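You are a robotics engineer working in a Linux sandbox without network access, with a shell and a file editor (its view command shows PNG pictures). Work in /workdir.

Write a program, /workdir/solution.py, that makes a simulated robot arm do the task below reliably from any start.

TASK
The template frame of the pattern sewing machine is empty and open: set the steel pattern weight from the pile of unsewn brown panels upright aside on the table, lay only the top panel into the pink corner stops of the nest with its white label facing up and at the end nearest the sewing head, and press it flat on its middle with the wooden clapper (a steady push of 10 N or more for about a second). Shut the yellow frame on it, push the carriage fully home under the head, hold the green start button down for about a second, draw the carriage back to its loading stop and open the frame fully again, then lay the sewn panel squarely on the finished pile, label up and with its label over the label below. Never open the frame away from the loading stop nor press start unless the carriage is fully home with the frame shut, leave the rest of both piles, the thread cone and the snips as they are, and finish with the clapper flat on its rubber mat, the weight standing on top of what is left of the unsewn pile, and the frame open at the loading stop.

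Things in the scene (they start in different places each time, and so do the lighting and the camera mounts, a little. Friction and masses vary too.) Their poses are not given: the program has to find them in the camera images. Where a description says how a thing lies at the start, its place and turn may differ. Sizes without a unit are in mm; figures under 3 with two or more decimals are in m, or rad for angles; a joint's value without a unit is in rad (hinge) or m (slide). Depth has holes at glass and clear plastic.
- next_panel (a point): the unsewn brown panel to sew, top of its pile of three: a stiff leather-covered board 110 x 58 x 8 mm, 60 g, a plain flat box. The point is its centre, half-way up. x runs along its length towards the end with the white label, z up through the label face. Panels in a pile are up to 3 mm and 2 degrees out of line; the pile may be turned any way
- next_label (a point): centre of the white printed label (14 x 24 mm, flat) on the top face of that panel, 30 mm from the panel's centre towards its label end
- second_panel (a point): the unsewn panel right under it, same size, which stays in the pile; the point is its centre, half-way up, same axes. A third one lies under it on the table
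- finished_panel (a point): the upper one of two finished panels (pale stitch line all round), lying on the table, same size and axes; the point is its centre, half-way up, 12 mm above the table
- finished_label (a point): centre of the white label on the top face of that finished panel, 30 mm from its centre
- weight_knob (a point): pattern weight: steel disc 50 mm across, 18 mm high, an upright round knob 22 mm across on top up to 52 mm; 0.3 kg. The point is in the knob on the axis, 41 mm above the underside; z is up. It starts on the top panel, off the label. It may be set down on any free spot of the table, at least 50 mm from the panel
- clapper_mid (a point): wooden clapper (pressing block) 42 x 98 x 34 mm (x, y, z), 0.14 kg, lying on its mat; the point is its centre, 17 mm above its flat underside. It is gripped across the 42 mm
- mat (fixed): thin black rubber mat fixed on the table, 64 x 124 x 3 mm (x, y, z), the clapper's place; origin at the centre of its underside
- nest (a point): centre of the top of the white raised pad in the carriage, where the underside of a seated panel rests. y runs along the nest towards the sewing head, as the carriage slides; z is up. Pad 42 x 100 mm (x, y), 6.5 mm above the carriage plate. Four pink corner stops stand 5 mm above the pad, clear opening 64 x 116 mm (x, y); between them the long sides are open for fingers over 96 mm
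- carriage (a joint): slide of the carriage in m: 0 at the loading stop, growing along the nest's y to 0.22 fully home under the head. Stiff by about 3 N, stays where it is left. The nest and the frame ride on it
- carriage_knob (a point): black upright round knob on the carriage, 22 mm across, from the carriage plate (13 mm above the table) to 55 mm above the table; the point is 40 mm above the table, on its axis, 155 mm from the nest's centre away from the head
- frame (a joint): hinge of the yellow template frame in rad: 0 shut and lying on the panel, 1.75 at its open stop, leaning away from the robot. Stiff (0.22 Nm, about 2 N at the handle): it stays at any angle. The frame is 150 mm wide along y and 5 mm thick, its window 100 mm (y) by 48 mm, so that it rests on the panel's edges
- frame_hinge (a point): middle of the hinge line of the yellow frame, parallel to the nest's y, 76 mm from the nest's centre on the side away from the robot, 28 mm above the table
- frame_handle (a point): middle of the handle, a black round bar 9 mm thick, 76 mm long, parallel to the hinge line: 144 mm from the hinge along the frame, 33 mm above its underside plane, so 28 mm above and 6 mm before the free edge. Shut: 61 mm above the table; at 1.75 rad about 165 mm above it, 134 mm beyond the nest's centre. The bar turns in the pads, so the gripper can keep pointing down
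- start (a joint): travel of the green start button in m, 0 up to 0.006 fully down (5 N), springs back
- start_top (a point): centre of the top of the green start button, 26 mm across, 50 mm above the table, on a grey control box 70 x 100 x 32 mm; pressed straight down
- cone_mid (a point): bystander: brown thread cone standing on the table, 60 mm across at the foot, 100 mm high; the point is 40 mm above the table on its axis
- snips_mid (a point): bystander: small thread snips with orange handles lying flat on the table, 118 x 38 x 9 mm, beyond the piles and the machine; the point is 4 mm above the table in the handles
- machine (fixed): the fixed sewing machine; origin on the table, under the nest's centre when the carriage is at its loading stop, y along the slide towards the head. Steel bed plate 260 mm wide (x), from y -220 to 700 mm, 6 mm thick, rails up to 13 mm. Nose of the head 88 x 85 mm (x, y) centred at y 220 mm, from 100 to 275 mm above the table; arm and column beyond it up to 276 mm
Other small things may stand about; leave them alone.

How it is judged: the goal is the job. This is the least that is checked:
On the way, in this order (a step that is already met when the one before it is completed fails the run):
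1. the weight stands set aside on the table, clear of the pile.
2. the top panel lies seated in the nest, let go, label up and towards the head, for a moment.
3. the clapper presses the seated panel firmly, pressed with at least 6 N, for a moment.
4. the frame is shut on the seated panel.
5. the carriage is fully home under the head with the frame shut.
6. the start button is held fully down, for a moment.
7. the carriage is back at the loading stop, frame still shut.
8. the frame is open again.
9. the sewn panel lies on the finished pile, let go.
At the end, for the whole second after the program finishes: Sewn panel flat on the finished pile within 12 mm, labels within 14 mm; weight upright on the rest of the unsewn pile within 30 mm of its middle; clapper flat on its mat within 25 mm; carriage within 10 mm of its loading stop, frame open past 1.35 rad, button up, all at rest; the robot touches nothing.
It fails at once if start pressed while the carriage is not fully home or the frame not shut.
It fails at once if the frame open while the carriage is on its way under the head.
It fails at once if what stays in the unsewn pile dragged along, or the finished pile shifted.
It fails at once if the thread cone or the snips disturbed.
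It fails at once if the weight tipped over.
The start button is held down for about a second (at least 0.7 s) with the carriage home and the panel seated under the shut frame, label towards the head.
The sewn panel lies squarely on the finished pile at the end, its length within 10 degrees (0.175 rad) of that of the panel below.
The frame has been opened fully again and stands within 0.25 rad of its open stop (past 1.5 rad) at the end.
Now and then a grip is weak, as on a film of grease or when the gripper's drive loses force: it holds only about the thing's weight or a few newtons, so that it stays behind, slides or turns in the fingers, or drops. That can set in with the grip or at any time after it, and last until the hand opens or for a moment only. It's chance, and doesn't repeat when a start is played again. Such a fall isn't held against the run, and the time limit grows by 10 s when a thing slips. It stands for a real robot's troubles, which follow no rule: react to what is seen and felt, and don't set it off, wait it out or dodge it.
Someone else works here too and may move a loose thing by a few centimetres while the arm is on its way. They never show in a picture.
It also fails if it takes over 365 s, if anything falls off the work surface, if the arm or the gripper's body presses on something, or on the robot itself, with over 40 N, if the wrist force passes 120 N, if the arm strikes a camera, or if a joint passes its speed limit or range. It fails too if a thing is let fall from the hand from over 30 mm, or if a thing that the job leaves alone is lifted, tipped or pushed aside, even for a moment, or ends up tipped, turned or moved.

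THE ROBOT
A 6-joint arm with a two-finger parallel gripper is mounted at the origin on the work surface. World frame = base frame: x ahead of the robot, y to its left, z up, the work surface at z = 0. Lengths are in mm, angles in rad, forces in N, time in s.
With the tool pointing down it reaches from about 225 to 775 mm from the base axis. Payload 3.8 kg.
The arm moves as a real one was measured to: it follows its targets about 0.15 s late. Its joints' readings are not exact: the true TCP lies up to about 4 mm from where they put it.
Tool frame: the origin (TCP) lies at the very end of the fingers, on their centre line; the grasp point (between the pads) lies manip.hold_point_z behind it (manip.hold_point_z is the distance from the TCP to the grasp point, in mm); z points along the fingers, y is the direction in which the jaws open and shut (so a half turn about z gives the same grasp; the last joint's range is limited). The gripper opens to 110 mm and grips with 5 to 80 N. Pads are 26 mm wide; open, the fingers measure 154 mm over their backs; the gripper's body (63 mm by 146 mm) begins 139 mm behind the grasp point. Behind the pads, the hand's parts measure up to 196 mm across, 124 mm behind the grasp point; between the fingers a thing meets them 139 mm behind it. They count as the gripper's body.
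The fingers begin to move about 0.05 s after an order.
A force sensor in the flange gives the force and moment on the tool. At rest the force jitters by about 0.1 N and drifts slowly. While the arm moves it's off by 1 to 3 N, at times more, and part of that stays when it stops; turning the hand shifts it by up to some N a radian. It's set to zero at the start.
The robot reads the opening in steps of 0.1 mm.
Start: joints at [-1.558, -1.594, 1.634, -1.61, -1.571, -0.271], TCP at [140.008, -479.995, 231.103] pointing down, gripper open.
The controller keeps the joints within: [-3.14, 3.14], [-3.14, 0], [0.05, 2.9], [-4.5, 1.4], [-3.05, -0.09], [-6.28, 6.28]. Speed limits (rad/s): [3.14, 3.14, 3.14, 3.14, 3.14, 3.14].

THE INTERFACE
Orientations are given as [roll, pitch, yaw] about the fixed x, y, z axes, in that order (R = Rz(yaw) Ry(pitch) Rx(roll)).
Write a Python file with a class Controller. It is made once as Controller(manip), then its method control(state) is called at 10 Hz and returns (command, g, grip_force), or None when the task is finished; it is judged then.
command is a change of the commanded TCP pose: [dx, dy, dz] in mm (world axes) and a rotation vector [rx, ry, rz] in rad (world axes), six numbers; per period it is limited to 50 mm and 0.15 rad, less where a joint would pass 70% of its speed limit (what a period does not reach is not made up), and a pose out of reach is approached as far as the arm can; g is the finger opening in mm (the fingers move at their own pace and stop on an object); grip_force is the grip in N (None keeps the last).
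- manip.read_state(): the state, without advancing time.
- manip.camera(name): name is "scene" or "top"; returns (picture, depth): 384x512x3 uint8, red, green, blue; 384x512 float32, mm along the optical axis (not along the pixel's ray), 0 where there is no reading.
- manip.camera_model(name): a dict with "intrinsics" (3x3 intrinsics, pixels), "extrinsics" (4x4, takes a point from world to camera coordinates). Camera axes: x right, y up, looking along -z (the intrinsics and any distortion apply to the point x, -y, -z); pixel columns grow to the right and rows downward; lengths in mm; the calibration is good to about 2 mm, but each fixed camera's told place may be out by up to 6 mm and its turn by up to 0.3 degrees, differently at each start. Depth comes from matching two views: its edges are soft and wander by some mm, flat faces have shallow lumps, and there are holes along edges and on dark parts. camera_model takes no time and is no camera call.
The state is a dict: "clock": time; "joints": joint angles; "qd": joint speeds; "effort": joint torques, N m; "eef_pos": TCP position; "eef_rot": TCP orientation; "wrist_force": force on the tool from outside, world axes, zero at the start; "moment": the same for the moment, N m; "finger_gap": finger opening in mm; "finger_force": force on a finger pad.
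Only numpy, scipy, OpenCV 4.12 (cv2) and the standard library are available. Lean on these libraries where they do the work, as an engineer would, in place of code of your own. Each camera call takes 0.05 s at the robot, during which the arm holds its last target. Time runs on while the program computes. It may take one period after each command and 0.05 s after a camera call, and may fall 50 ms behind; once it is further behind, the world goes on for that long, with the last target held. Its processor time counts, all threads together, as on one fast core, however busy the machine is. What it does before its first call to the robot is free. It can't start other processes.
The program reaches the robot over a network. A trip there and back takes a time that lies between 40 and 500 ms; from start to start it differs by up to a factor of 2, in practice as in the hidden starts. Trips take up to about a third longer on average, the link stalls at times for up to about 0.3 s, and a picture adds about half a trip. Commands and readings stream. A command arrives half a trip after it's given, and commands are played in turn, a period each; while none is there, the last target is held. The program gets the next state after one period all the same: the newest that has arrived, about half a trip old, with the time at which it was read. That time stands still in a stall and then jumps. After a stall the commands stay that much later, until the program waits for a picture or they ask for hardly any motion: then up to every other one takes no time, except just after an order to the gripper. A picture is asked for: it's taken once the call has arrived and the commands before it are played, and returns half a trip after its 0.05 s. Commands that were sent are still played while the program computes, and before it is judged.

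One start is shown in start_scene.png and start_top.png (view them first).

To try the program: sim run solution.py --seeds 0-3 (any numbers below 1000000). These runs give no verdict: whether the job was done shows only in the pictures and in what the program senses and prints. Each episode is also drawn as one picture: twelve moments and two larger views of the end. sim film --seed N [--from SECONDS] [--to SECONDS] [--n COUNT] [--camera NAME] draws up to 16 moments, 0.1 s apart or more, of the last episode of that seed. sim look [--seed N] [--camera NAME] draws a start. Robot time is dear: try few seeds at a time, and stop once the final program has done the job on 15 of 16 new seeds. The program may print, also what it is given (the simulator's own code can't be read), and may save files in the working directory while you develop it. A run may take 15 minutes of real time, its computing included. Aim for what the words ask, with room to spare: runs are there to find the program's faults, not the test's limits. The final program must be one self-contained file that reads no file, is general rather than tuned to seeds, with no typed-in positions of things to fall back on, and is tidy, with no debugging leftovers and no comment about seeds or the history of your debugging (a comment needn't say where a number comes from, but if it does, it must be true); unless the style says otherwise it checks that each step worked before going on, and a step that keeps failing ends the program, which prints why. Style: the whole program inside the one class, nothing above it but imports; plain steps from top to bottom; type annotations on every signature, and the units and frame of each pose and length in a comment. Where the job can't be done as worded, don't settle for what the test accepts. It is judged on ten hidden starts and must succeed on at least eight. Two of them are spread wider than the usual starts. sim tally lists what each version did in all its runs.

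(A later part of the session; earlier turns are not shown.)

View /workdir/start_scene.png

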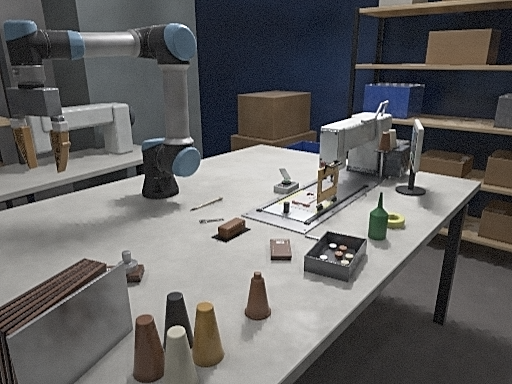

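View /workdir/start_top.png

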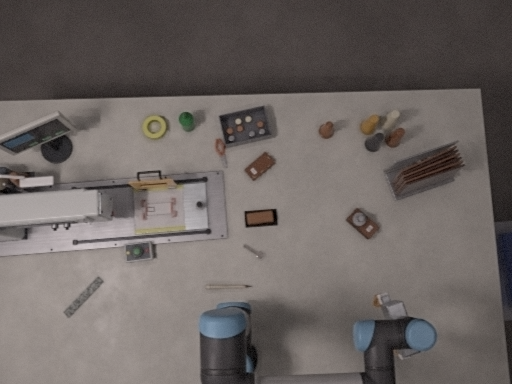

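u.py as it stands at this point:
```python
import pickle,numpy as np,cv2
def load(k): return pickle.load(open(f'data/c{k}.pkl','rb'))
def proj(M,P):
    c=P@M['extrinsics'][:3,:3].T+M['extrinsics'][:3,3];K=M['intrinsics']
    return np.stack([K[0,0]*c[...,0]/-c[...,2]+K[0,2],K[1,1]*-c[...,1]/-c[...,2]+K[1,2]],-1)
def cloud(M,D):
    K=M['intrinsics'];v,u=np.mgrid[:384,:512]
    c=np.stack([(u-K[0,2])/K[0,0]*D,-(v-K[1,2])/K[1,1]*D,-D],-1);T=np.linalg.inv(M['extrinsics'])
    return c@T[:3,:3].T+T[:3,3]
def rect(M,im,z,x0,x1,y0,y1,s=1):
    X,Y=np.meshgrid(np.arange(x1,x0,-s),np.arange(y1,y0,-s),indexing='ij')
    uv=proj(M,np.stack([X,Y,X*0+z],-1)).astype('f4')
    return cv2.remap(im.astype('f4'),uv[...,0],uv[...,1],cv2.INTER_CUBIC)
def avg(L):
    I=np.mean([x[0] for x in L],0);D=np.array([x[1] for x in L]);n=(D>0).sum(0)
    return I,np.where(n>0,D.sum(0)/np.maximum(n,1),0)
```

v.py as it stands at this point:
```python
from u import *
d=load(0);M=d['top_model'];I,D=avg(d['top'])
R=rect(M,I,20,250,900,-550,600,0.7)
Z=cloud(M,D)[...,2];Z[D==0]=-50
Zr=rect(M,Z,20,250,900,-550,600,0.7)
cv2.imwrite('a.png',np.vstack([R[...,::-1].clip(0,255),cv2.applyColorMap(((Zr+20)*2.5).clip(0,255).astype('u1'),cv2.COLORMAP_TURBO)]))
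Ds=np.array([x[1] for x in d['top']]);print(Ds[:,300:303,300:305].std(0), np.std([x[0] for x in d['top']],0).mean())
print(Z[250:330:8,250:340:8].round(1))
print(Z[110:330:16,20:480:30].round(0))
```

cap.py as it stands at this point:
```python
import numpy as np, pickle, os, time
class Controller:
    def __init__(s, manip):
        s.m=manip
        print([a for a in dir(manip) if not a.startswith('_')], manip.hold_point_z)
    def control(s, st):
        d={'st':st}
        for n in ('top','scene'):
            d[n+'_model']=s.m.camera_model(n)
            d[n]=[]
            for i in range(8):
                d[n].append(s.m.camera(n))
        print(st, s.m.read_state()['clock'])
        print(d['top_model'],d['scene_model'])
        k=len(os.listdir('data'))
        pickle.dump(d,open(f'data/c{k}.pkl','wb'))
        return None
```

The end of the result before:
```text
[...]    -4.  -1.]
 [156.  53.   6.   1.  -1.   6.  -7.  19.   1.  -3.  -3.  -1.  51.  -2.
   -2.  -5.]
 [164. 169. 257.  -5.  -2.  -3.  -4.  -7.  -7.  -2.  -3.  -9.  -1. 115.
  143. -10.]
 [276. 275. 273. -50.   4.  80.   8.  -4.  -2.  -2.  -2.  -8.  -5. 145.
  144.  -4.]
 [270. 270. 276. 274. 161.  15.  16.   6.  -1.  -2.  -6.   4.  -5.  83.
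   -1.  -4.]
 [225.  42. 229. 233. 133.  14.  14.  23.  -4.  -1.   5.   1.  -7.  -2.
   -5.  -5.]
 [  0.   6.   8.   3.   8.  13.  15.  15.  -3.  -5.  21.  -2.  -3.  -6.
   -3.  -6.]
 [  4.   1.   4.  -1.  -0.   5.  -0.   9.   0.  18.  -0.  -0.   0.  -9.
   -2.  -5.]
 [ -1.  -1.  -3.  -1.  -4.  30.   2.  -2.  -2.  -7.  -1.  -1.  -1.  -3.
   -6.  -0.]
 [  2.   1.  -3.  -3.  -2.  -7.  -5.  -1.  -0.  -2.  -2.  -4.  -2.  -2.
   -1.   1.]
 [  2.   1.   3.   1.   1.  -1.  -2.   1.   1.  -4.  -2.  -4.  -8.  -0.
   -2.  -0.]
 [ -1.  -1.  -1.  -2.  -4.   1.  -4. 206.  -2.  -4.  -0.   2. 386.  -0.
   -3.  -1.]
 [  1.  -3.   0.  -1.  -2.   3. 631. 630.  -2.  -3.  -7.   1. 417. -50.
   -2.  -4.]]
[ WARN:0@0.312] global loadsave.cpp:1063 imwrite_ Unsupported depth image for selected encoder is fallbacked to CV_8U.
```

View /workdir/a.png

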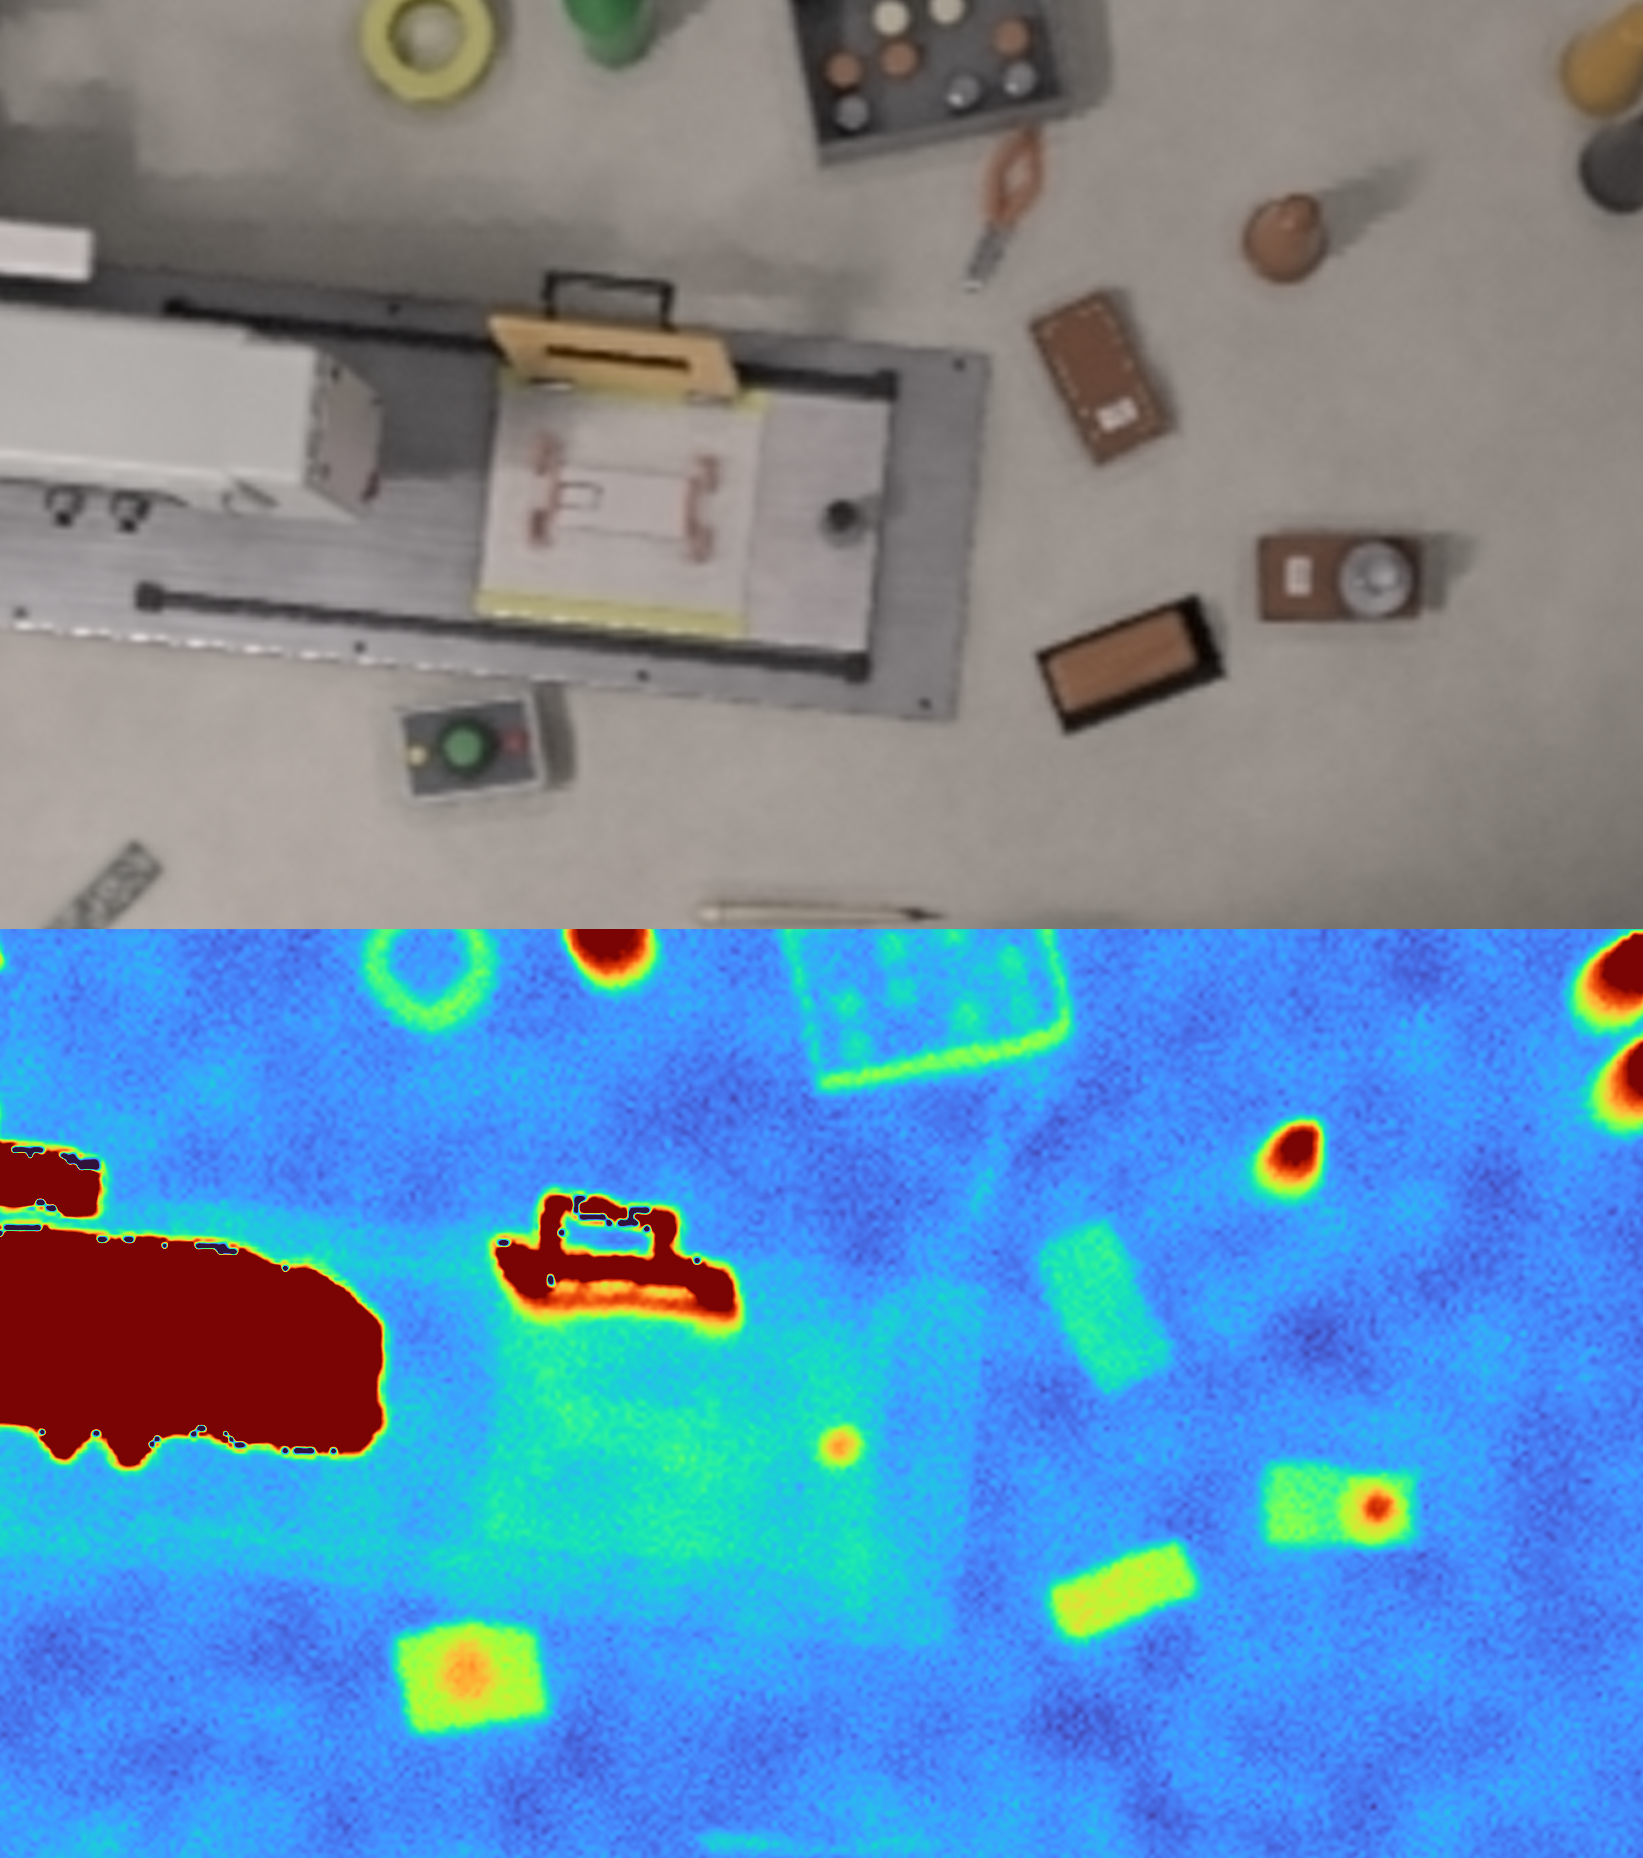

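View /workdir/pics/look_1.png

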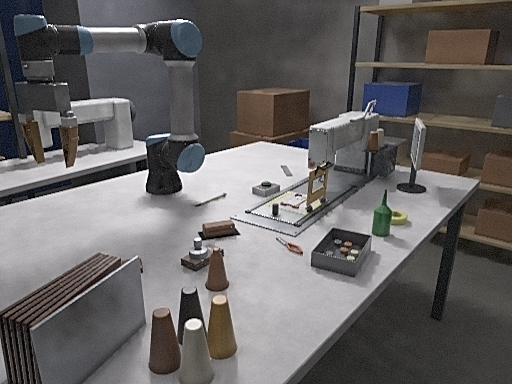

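```bash
cd /workdir; sed -i "s/k=len(os.listdir('data'))/k='n%d'%abs(d['top_model']['extrinsics'][0,3]*1e5)/; s/range(8)/range(4 if n=='top' else 1)/; /print(/d" cap.py; sim run cap.py --seeds 8-19 | grep -E "^seed|Error"; k=6; for f in data/cn*.pkl; do mv $f data/c$k.pkl; k=$((k+1)); done; ls data; cat > v.py <<'E'
from u import *
o=[]
for k in (0,1,2):
    d=load(k);M=d['top_model'];I,D=avg(d['top'])
    o.append(cv2.resize(I[135:265,110:400,::-1],None,fx=5,fy=5,interpolation=cv2.INTER_NEAREST))
cv2.imwrite('a.png',(np.vstack(o)*1.3).clip(0,255).astype('u1'))
ims=[avg(load(k)['top'])[0][70:300,:,::-1].astype('uint8') for k in range(6,18)]
cv2.imwrite('b.png',cv2.resize(np.vstack([np.hstack(ims[i:i+3]) for i in (0,3,6,9)]),None,fx=1.25,fy=1.25,interpolation=cv2.INTER_CUBIC))
d=load(0);I=avg(d['scene'])[0]
cv2.imwrite('c.png',np.hstack([cv2.resize(I[60:190,0:100,::-1],None,fx=7,fy=7,interpolation=cv2.INTER_CUBIC),cv2.resize(I[130:260,230:370,::-1],None,fx=7,fy=7,interpolation=cv2.INTER_CUBIC)]).clip(0,255).astype('u1'))
E
python3 v.py
```

View /workdir/a.png

View /workdir/b.png

View /workdir/c.png

```text
seed 8: ran (2.93 s)
seed 9: ran (2.48 s)
seed 10: ran (2.47 s)
seed 11: ran (2.93 s)
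seed 12: ran (2.46 s)
seed 13: ran (2.32 s)
seed 14: ran (2.6 s)
seed 15: ran (2.43 s)
seed 16: ran (2.59 s)
seed 17: ran (2.5 s)
seed 18: ran (2.78 s)
seed 19: ran (2.62 s)
c0.pkl
c1.pkl
c10.pkl
c11.pkl
c12.pkl
c13.pkl
c14.pkl
c15.pkl
c16.pkl
c17.pkl
c2.pkl
c3.pkl
c4.pkl
c5.pkl
c6.pkl
c7.pkl
c8.pkl
c9.pkl
```

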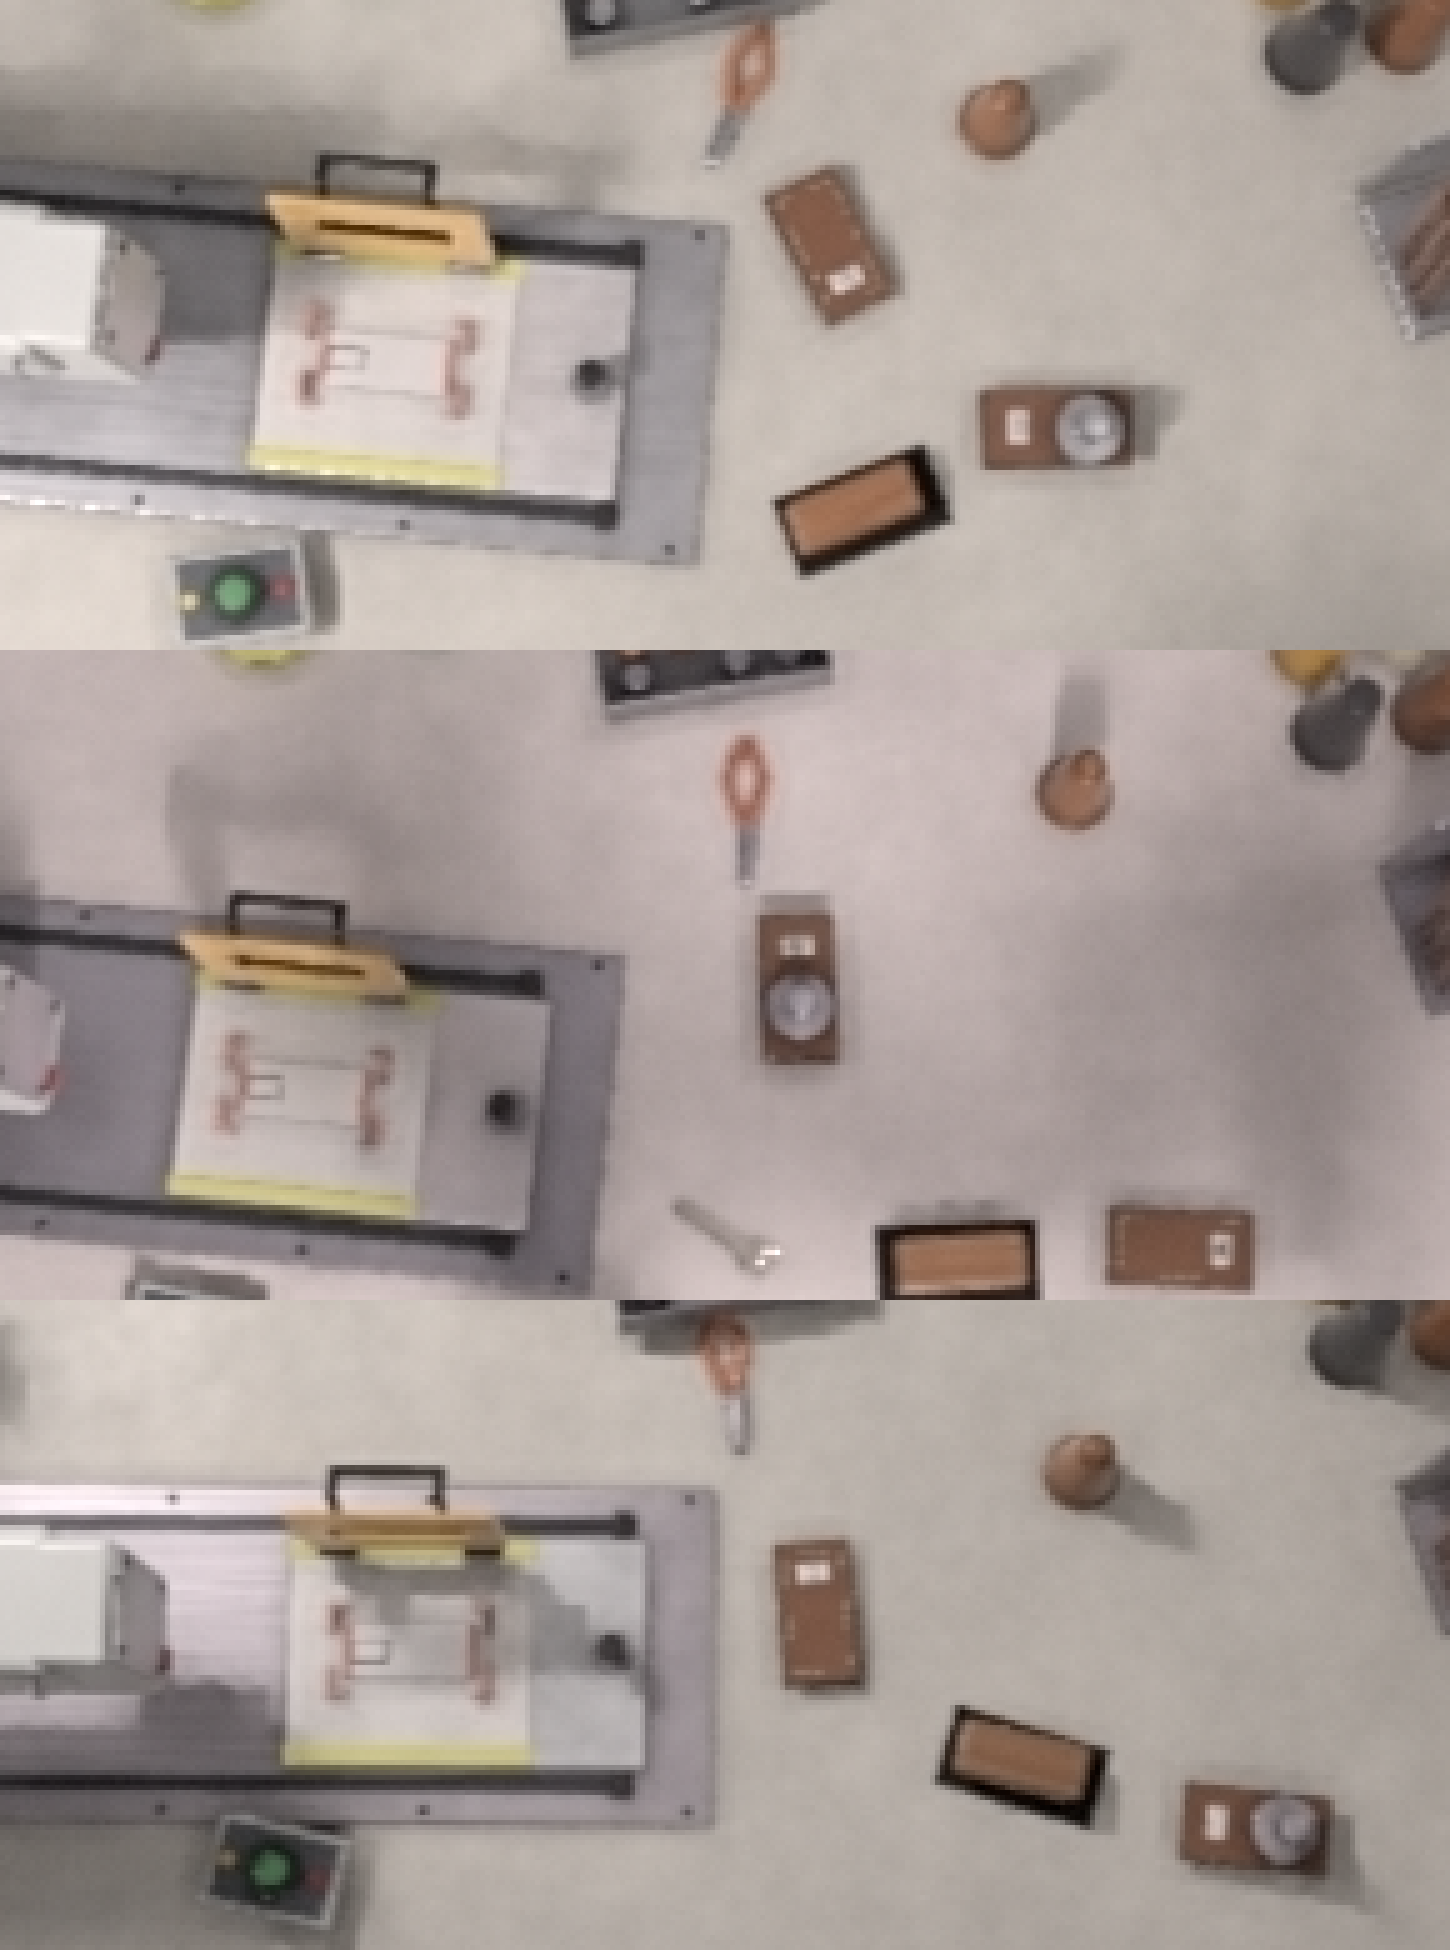

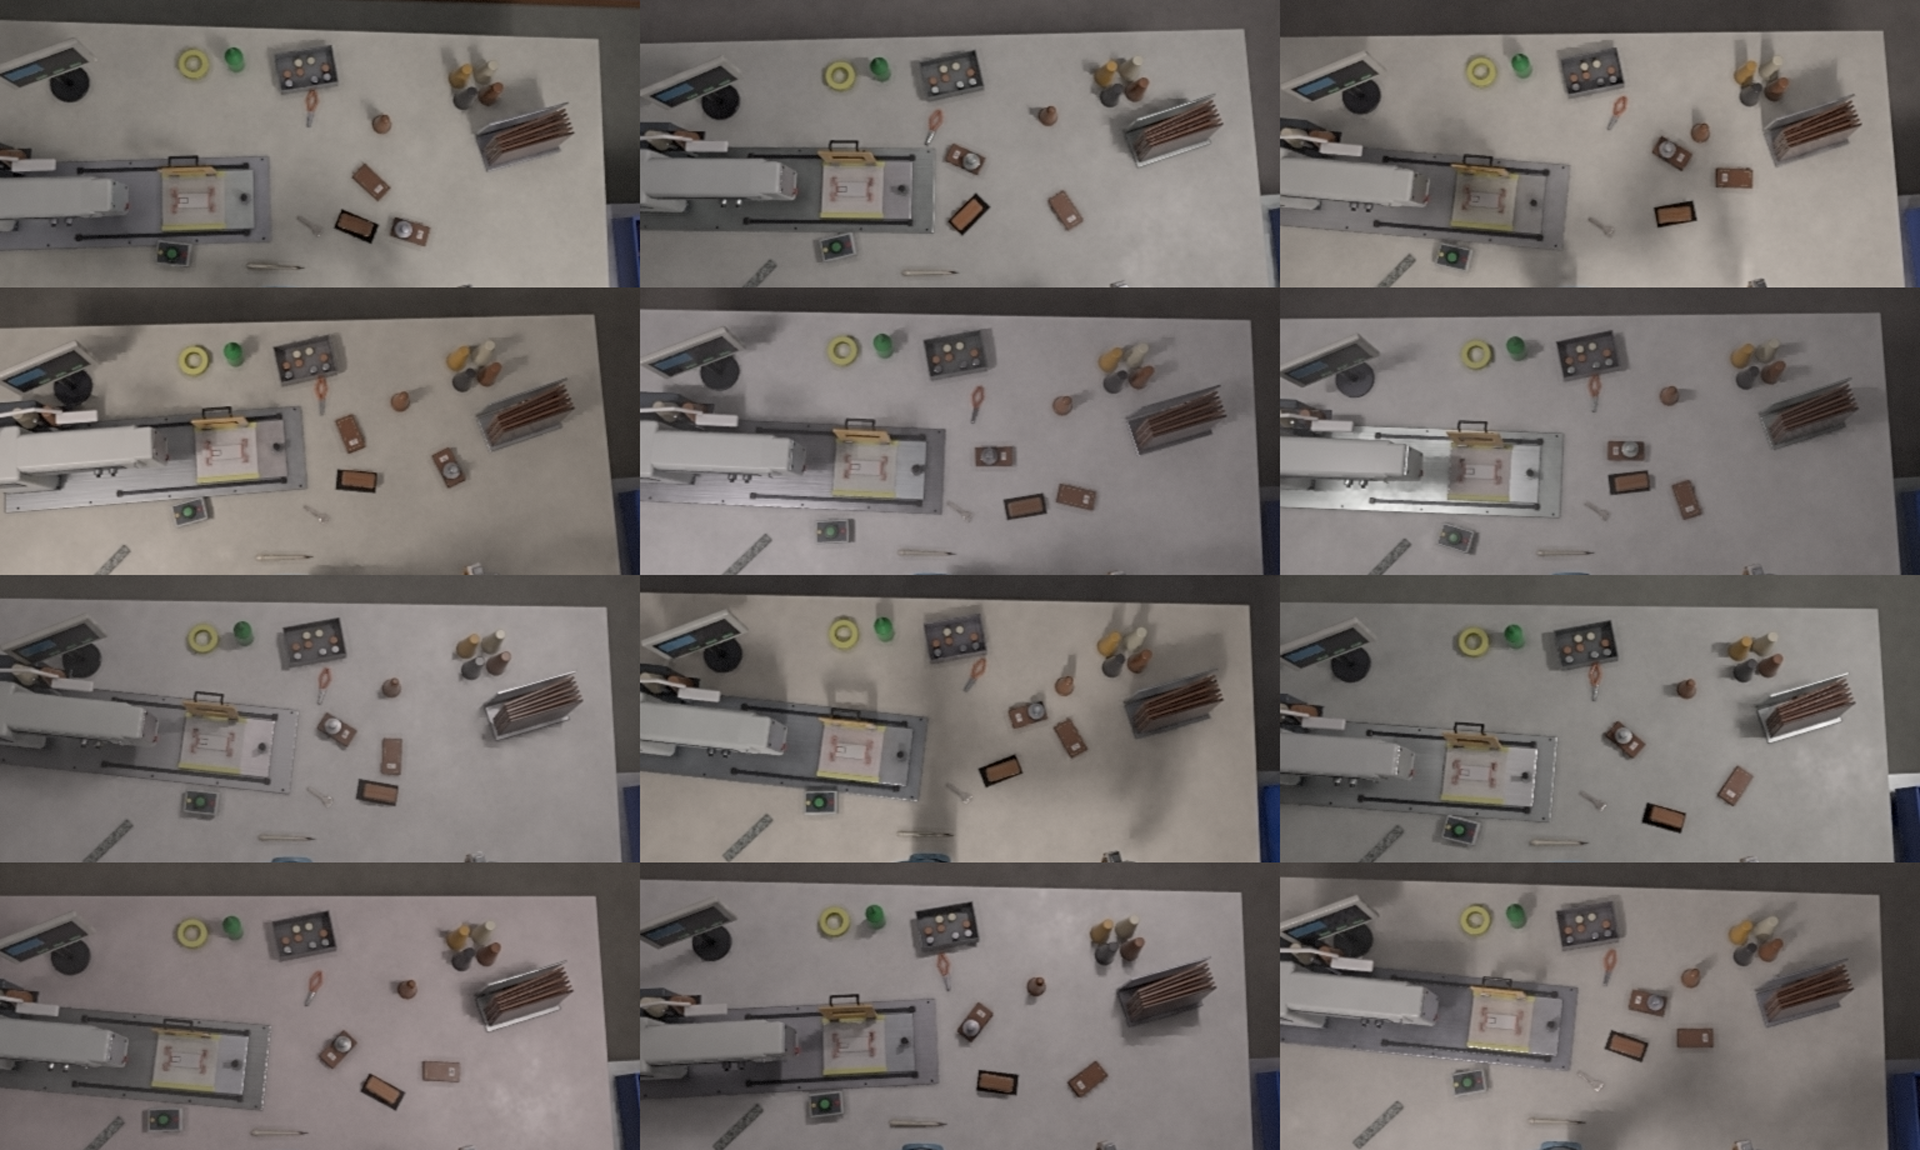

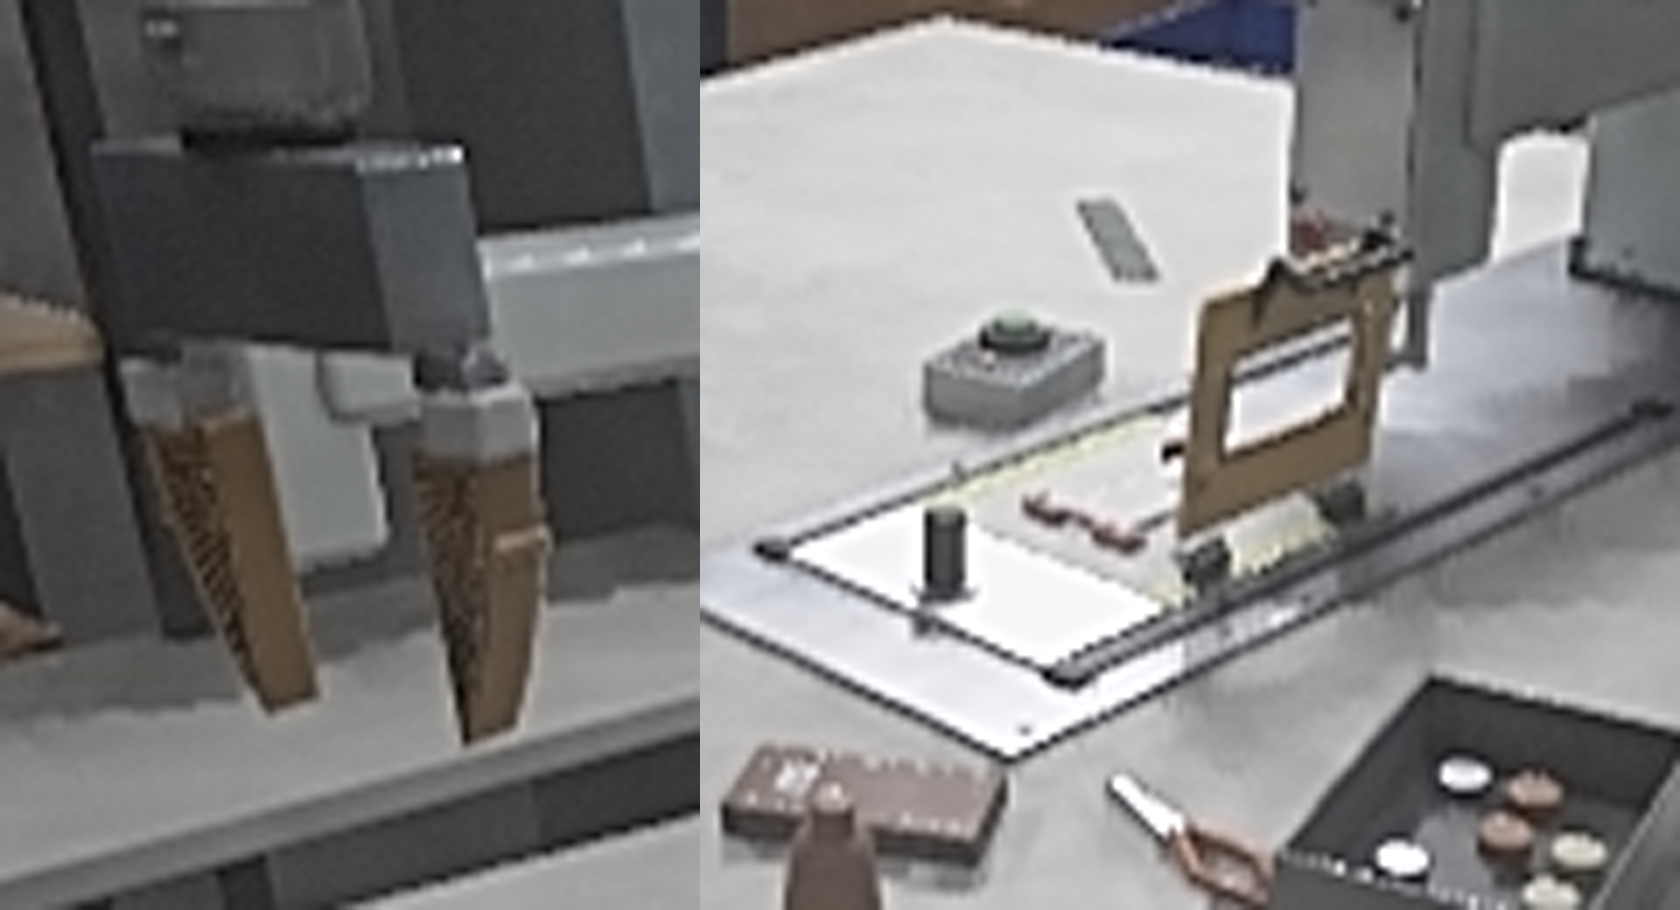

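```bash
cd /workdir; cat > m.py <<'E'
from u import *
from scipy import optimize
def level(M,D):
    P=cloud(M,D)[D>0][::3]; P=P[(abs(P[:,2])<25)]
    k=np.ones(len(P),bool);A=np.c_[P[:,:2],np.ones(len(P))]
    for t in (12,8,6,6,6):
        c=np.linalg.lstsq(A[k],P[k,2],rcond=None)[0];k=abs(A@c-P[:,2])<t
    B=np.c_[A,(P[:,0]-500)**2,P[:,1]**2,(P[:,0]-500)*P[:,1]]
    return c,np.linalg.lstsq(B[k],P[k,2],rcond=None)[0]
def box(x0,x1,y0,y1,z,s=2):
    X,Y=np.meshgrid(np.arange(x0+s/2,x1,s),np.arange(y0+s/2,y1,s));return np.c_[X.ravel(),Y.ravel(),X.ravel()*0+z]
def tf(P,p):
    c,s=np.cos(p[2]),np.sin(p[2]);return np.c_[p[0]+c*P[:,0]-s*P[:,1],p[1]+s*P[:,0]+c*P[:,1],P[:,2]]
def samp(M,ch,P):
    uv=proj(M,P).astype('f4');return cv2.remap(ch,uv[:,:1],uv[:,1:],cv2.INTER_CUBIC)[:,0]
acc=[]
for k in range(18):
    d=load(k);M=d['top_model'];I,D=avg(d['top']);c,q=level(M,D)
    Z=cloud(M,D)[...,2];w=np.median(I[(abs(Z)<8)&(D>0)],0);J=(I/w).astype('f4')
    lem=np.minimum(J[...,0],J[...,1])-J[...,2]-abs(J[...,0]-J[...,1]);L=J.mean(2);red=J[...,0]-J[...,1]
    R=rect(M,lem,14,200,900,-300,600,2)
    r=cv2.blur(R,(90,7))-cv2.blur(R,(90,25));i,j=np.unravel_index(r.argmax(),r.shape)
    p0=[900-2*i+82,600-2*j,0]
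    def sc(p,full):
        s=samp(M,lem,tf(box(-90,-74,-90,90,14),p)).mean()
        if full:
            s*=.2
            for x in(-100,100):
                y=(-170,-100) if x>0 else (-170,300)
                s+=-samp(M,L,tf(box(x-4,x+4,*y,13),p)).mean()
            s+=2*sum(samp(M,red,tf(box(a*33-6,a*33+6,b*56-6,b*56+6,24),p)).mean() for a in(-1,1) for b in(-1,1))
        return -s
    for f in(0,1):
        p0=optimize.minimize(sc,p0,args=(f,),method='Nelder-Mead',options=dict(initial_simplex=np.vstack([p0,p0+np.diag([4,6,.04])]))).x
    print(k,np.degrees(c[:2]).round(2),(c@[500,0,1]).round(1),(q[3:]*1e6).round(1),p0.round(3),w.round())
    X,Y=np.meshgrid(np.arange(200,-260,-.5),np.arange(360,-240,-.5),indexing='ij')
    uv=proj(M,tf(np.c_[X.ravel(),Y.ravel(),X.ravel()*0+13],p0)).astype('f4').reshape(*X.shape,2)
    acc.append(cv2.remap(J,uv[...,0],uv[...,1],cv2.INTER_CUBIC))
A=(np.median(acc,0)*170).clip(0,255).astype('u1')[...,::-1].copy()
for x in range(-200,201,50): cv2.putText(A,str(x),(0,(200-x)*2),0,.4,(0,0,255));A[(200-x)*2%920,::6]=(255,0,0)
for y in range(-200,351,50): cv2.putText(A,str(y),((360-y)*2,12),0,.4,(0,0,255));A[::6,(360-y)*2]=(255,0,0)
cv2.imwrite('a.png',A)
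E
python3 m.py
```

View /workdir/a.png

```text
0 [0.01 0.1 ] -1.2 [-1.9 -0.5  0.5] [ 5.50125e+02  1.64739e+02 -1.02000e-01] [143. 136. 131.]
1 [-0.12  0.01] -4.7 [-1.5  0.1  0.4] [ 4.83439e+02  2.47556e+02 -9.00000e-02] [149. 138. 137.]
2 [ 0.01 -0.15] 2.7 [-1.6 -0.1  1. ] [5.28113e+02 1.72894e+02 1.50000e-02] [130. 124. 118.]
3 [0.22 0.05] 4.9 [-1.  -0.1  1. ] [ 4.61613e+02  2.18556e+02 -8.40000e-02] [134. 127. 126.]
4 [-0.05  0.32] -1.0 [-0.8 -0.3  0.6] [5.30835e+02 2.15434e+02 8.60000e-02] [149. 143. 140.]
5 [ 0.02 -0.22] 0.1 [-0.9  0.3  0.1] [ 5.10762e+02  2.67248e+02 -2.20000e-02] [144. 137. 136.]
6 [-0.04  0.03] 4.8 [-2.6 -0.2  0. ] [4.48459e+02 2.76265e+02 5.20000e-02] [142. 137. 130.]
7 [ 0.01 -0.14] 3.6 [-2.1 -0.3  0.3] [ 5.08181e+02  2.51222e+02 -3.90000e-02] [135. 131. 128.]
8 [-0.17 -0.04] 0.2 [-2.6  0.3  0.3] [ 4.56474e+02  2.80922e+02 -9.50000e-02] [157. 150. 143.]
9 [0.05 0.  ] -0.2 [-2.7 -0.5  0.7] [5.85433e+02 1.98630e+02 5.20000e-02] [142. 134. 125.]
10 [-0.11  0.16] -3.8 [-1.7 -0.5 -0.1] [ 5.00043e+02  2.21676e+02 -2.60000e-02] [138. 132. 133.]
11 [0.19 0.04] 5.9 [-2.7 -0.4  0.5] [ 5.09091e+02  2.84990e+02 -5.10000e-02] [128. 124. 123.]
12 [-0.14  0.17] 4.2 [-2.3 -0.6  0.9] [ 5.37533e+02  2.61083e+02 -9.50000e-02] [137. 132. 130.]
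13 [0.01 0.18] -8.4 [-2.4 -0.6  0.6] [ 5.04481e+02  2.63449e+02 -8.50000e-02] [145. 137. 129.]
14 [0.17 0.23] -5.9 [-1.5 -0.1 -0.1] [ 4.64296e+02  2.86248e+02 -7.00000e-02] [120. 117. 114.]
15 [0.03 0.12] -7.3 [-2.  -0.3 -0.1] [ 4.75593e+02  3.14814e+02 -8.90000e-02] [126. 116. 116.]
16 [-0.01 -0.06] -3.7 [-1.2  0.4 -0.3] [4.84261e+02 2.28371e+02 7.00000e-02] [128. 122. 122.]
17 [-0.04  0.25] 4.5 [-0.6  0.1  0.6] [ 5.56205e+02  2.07107e+02 -7.70000e-02] [135. 127. 123.]
```

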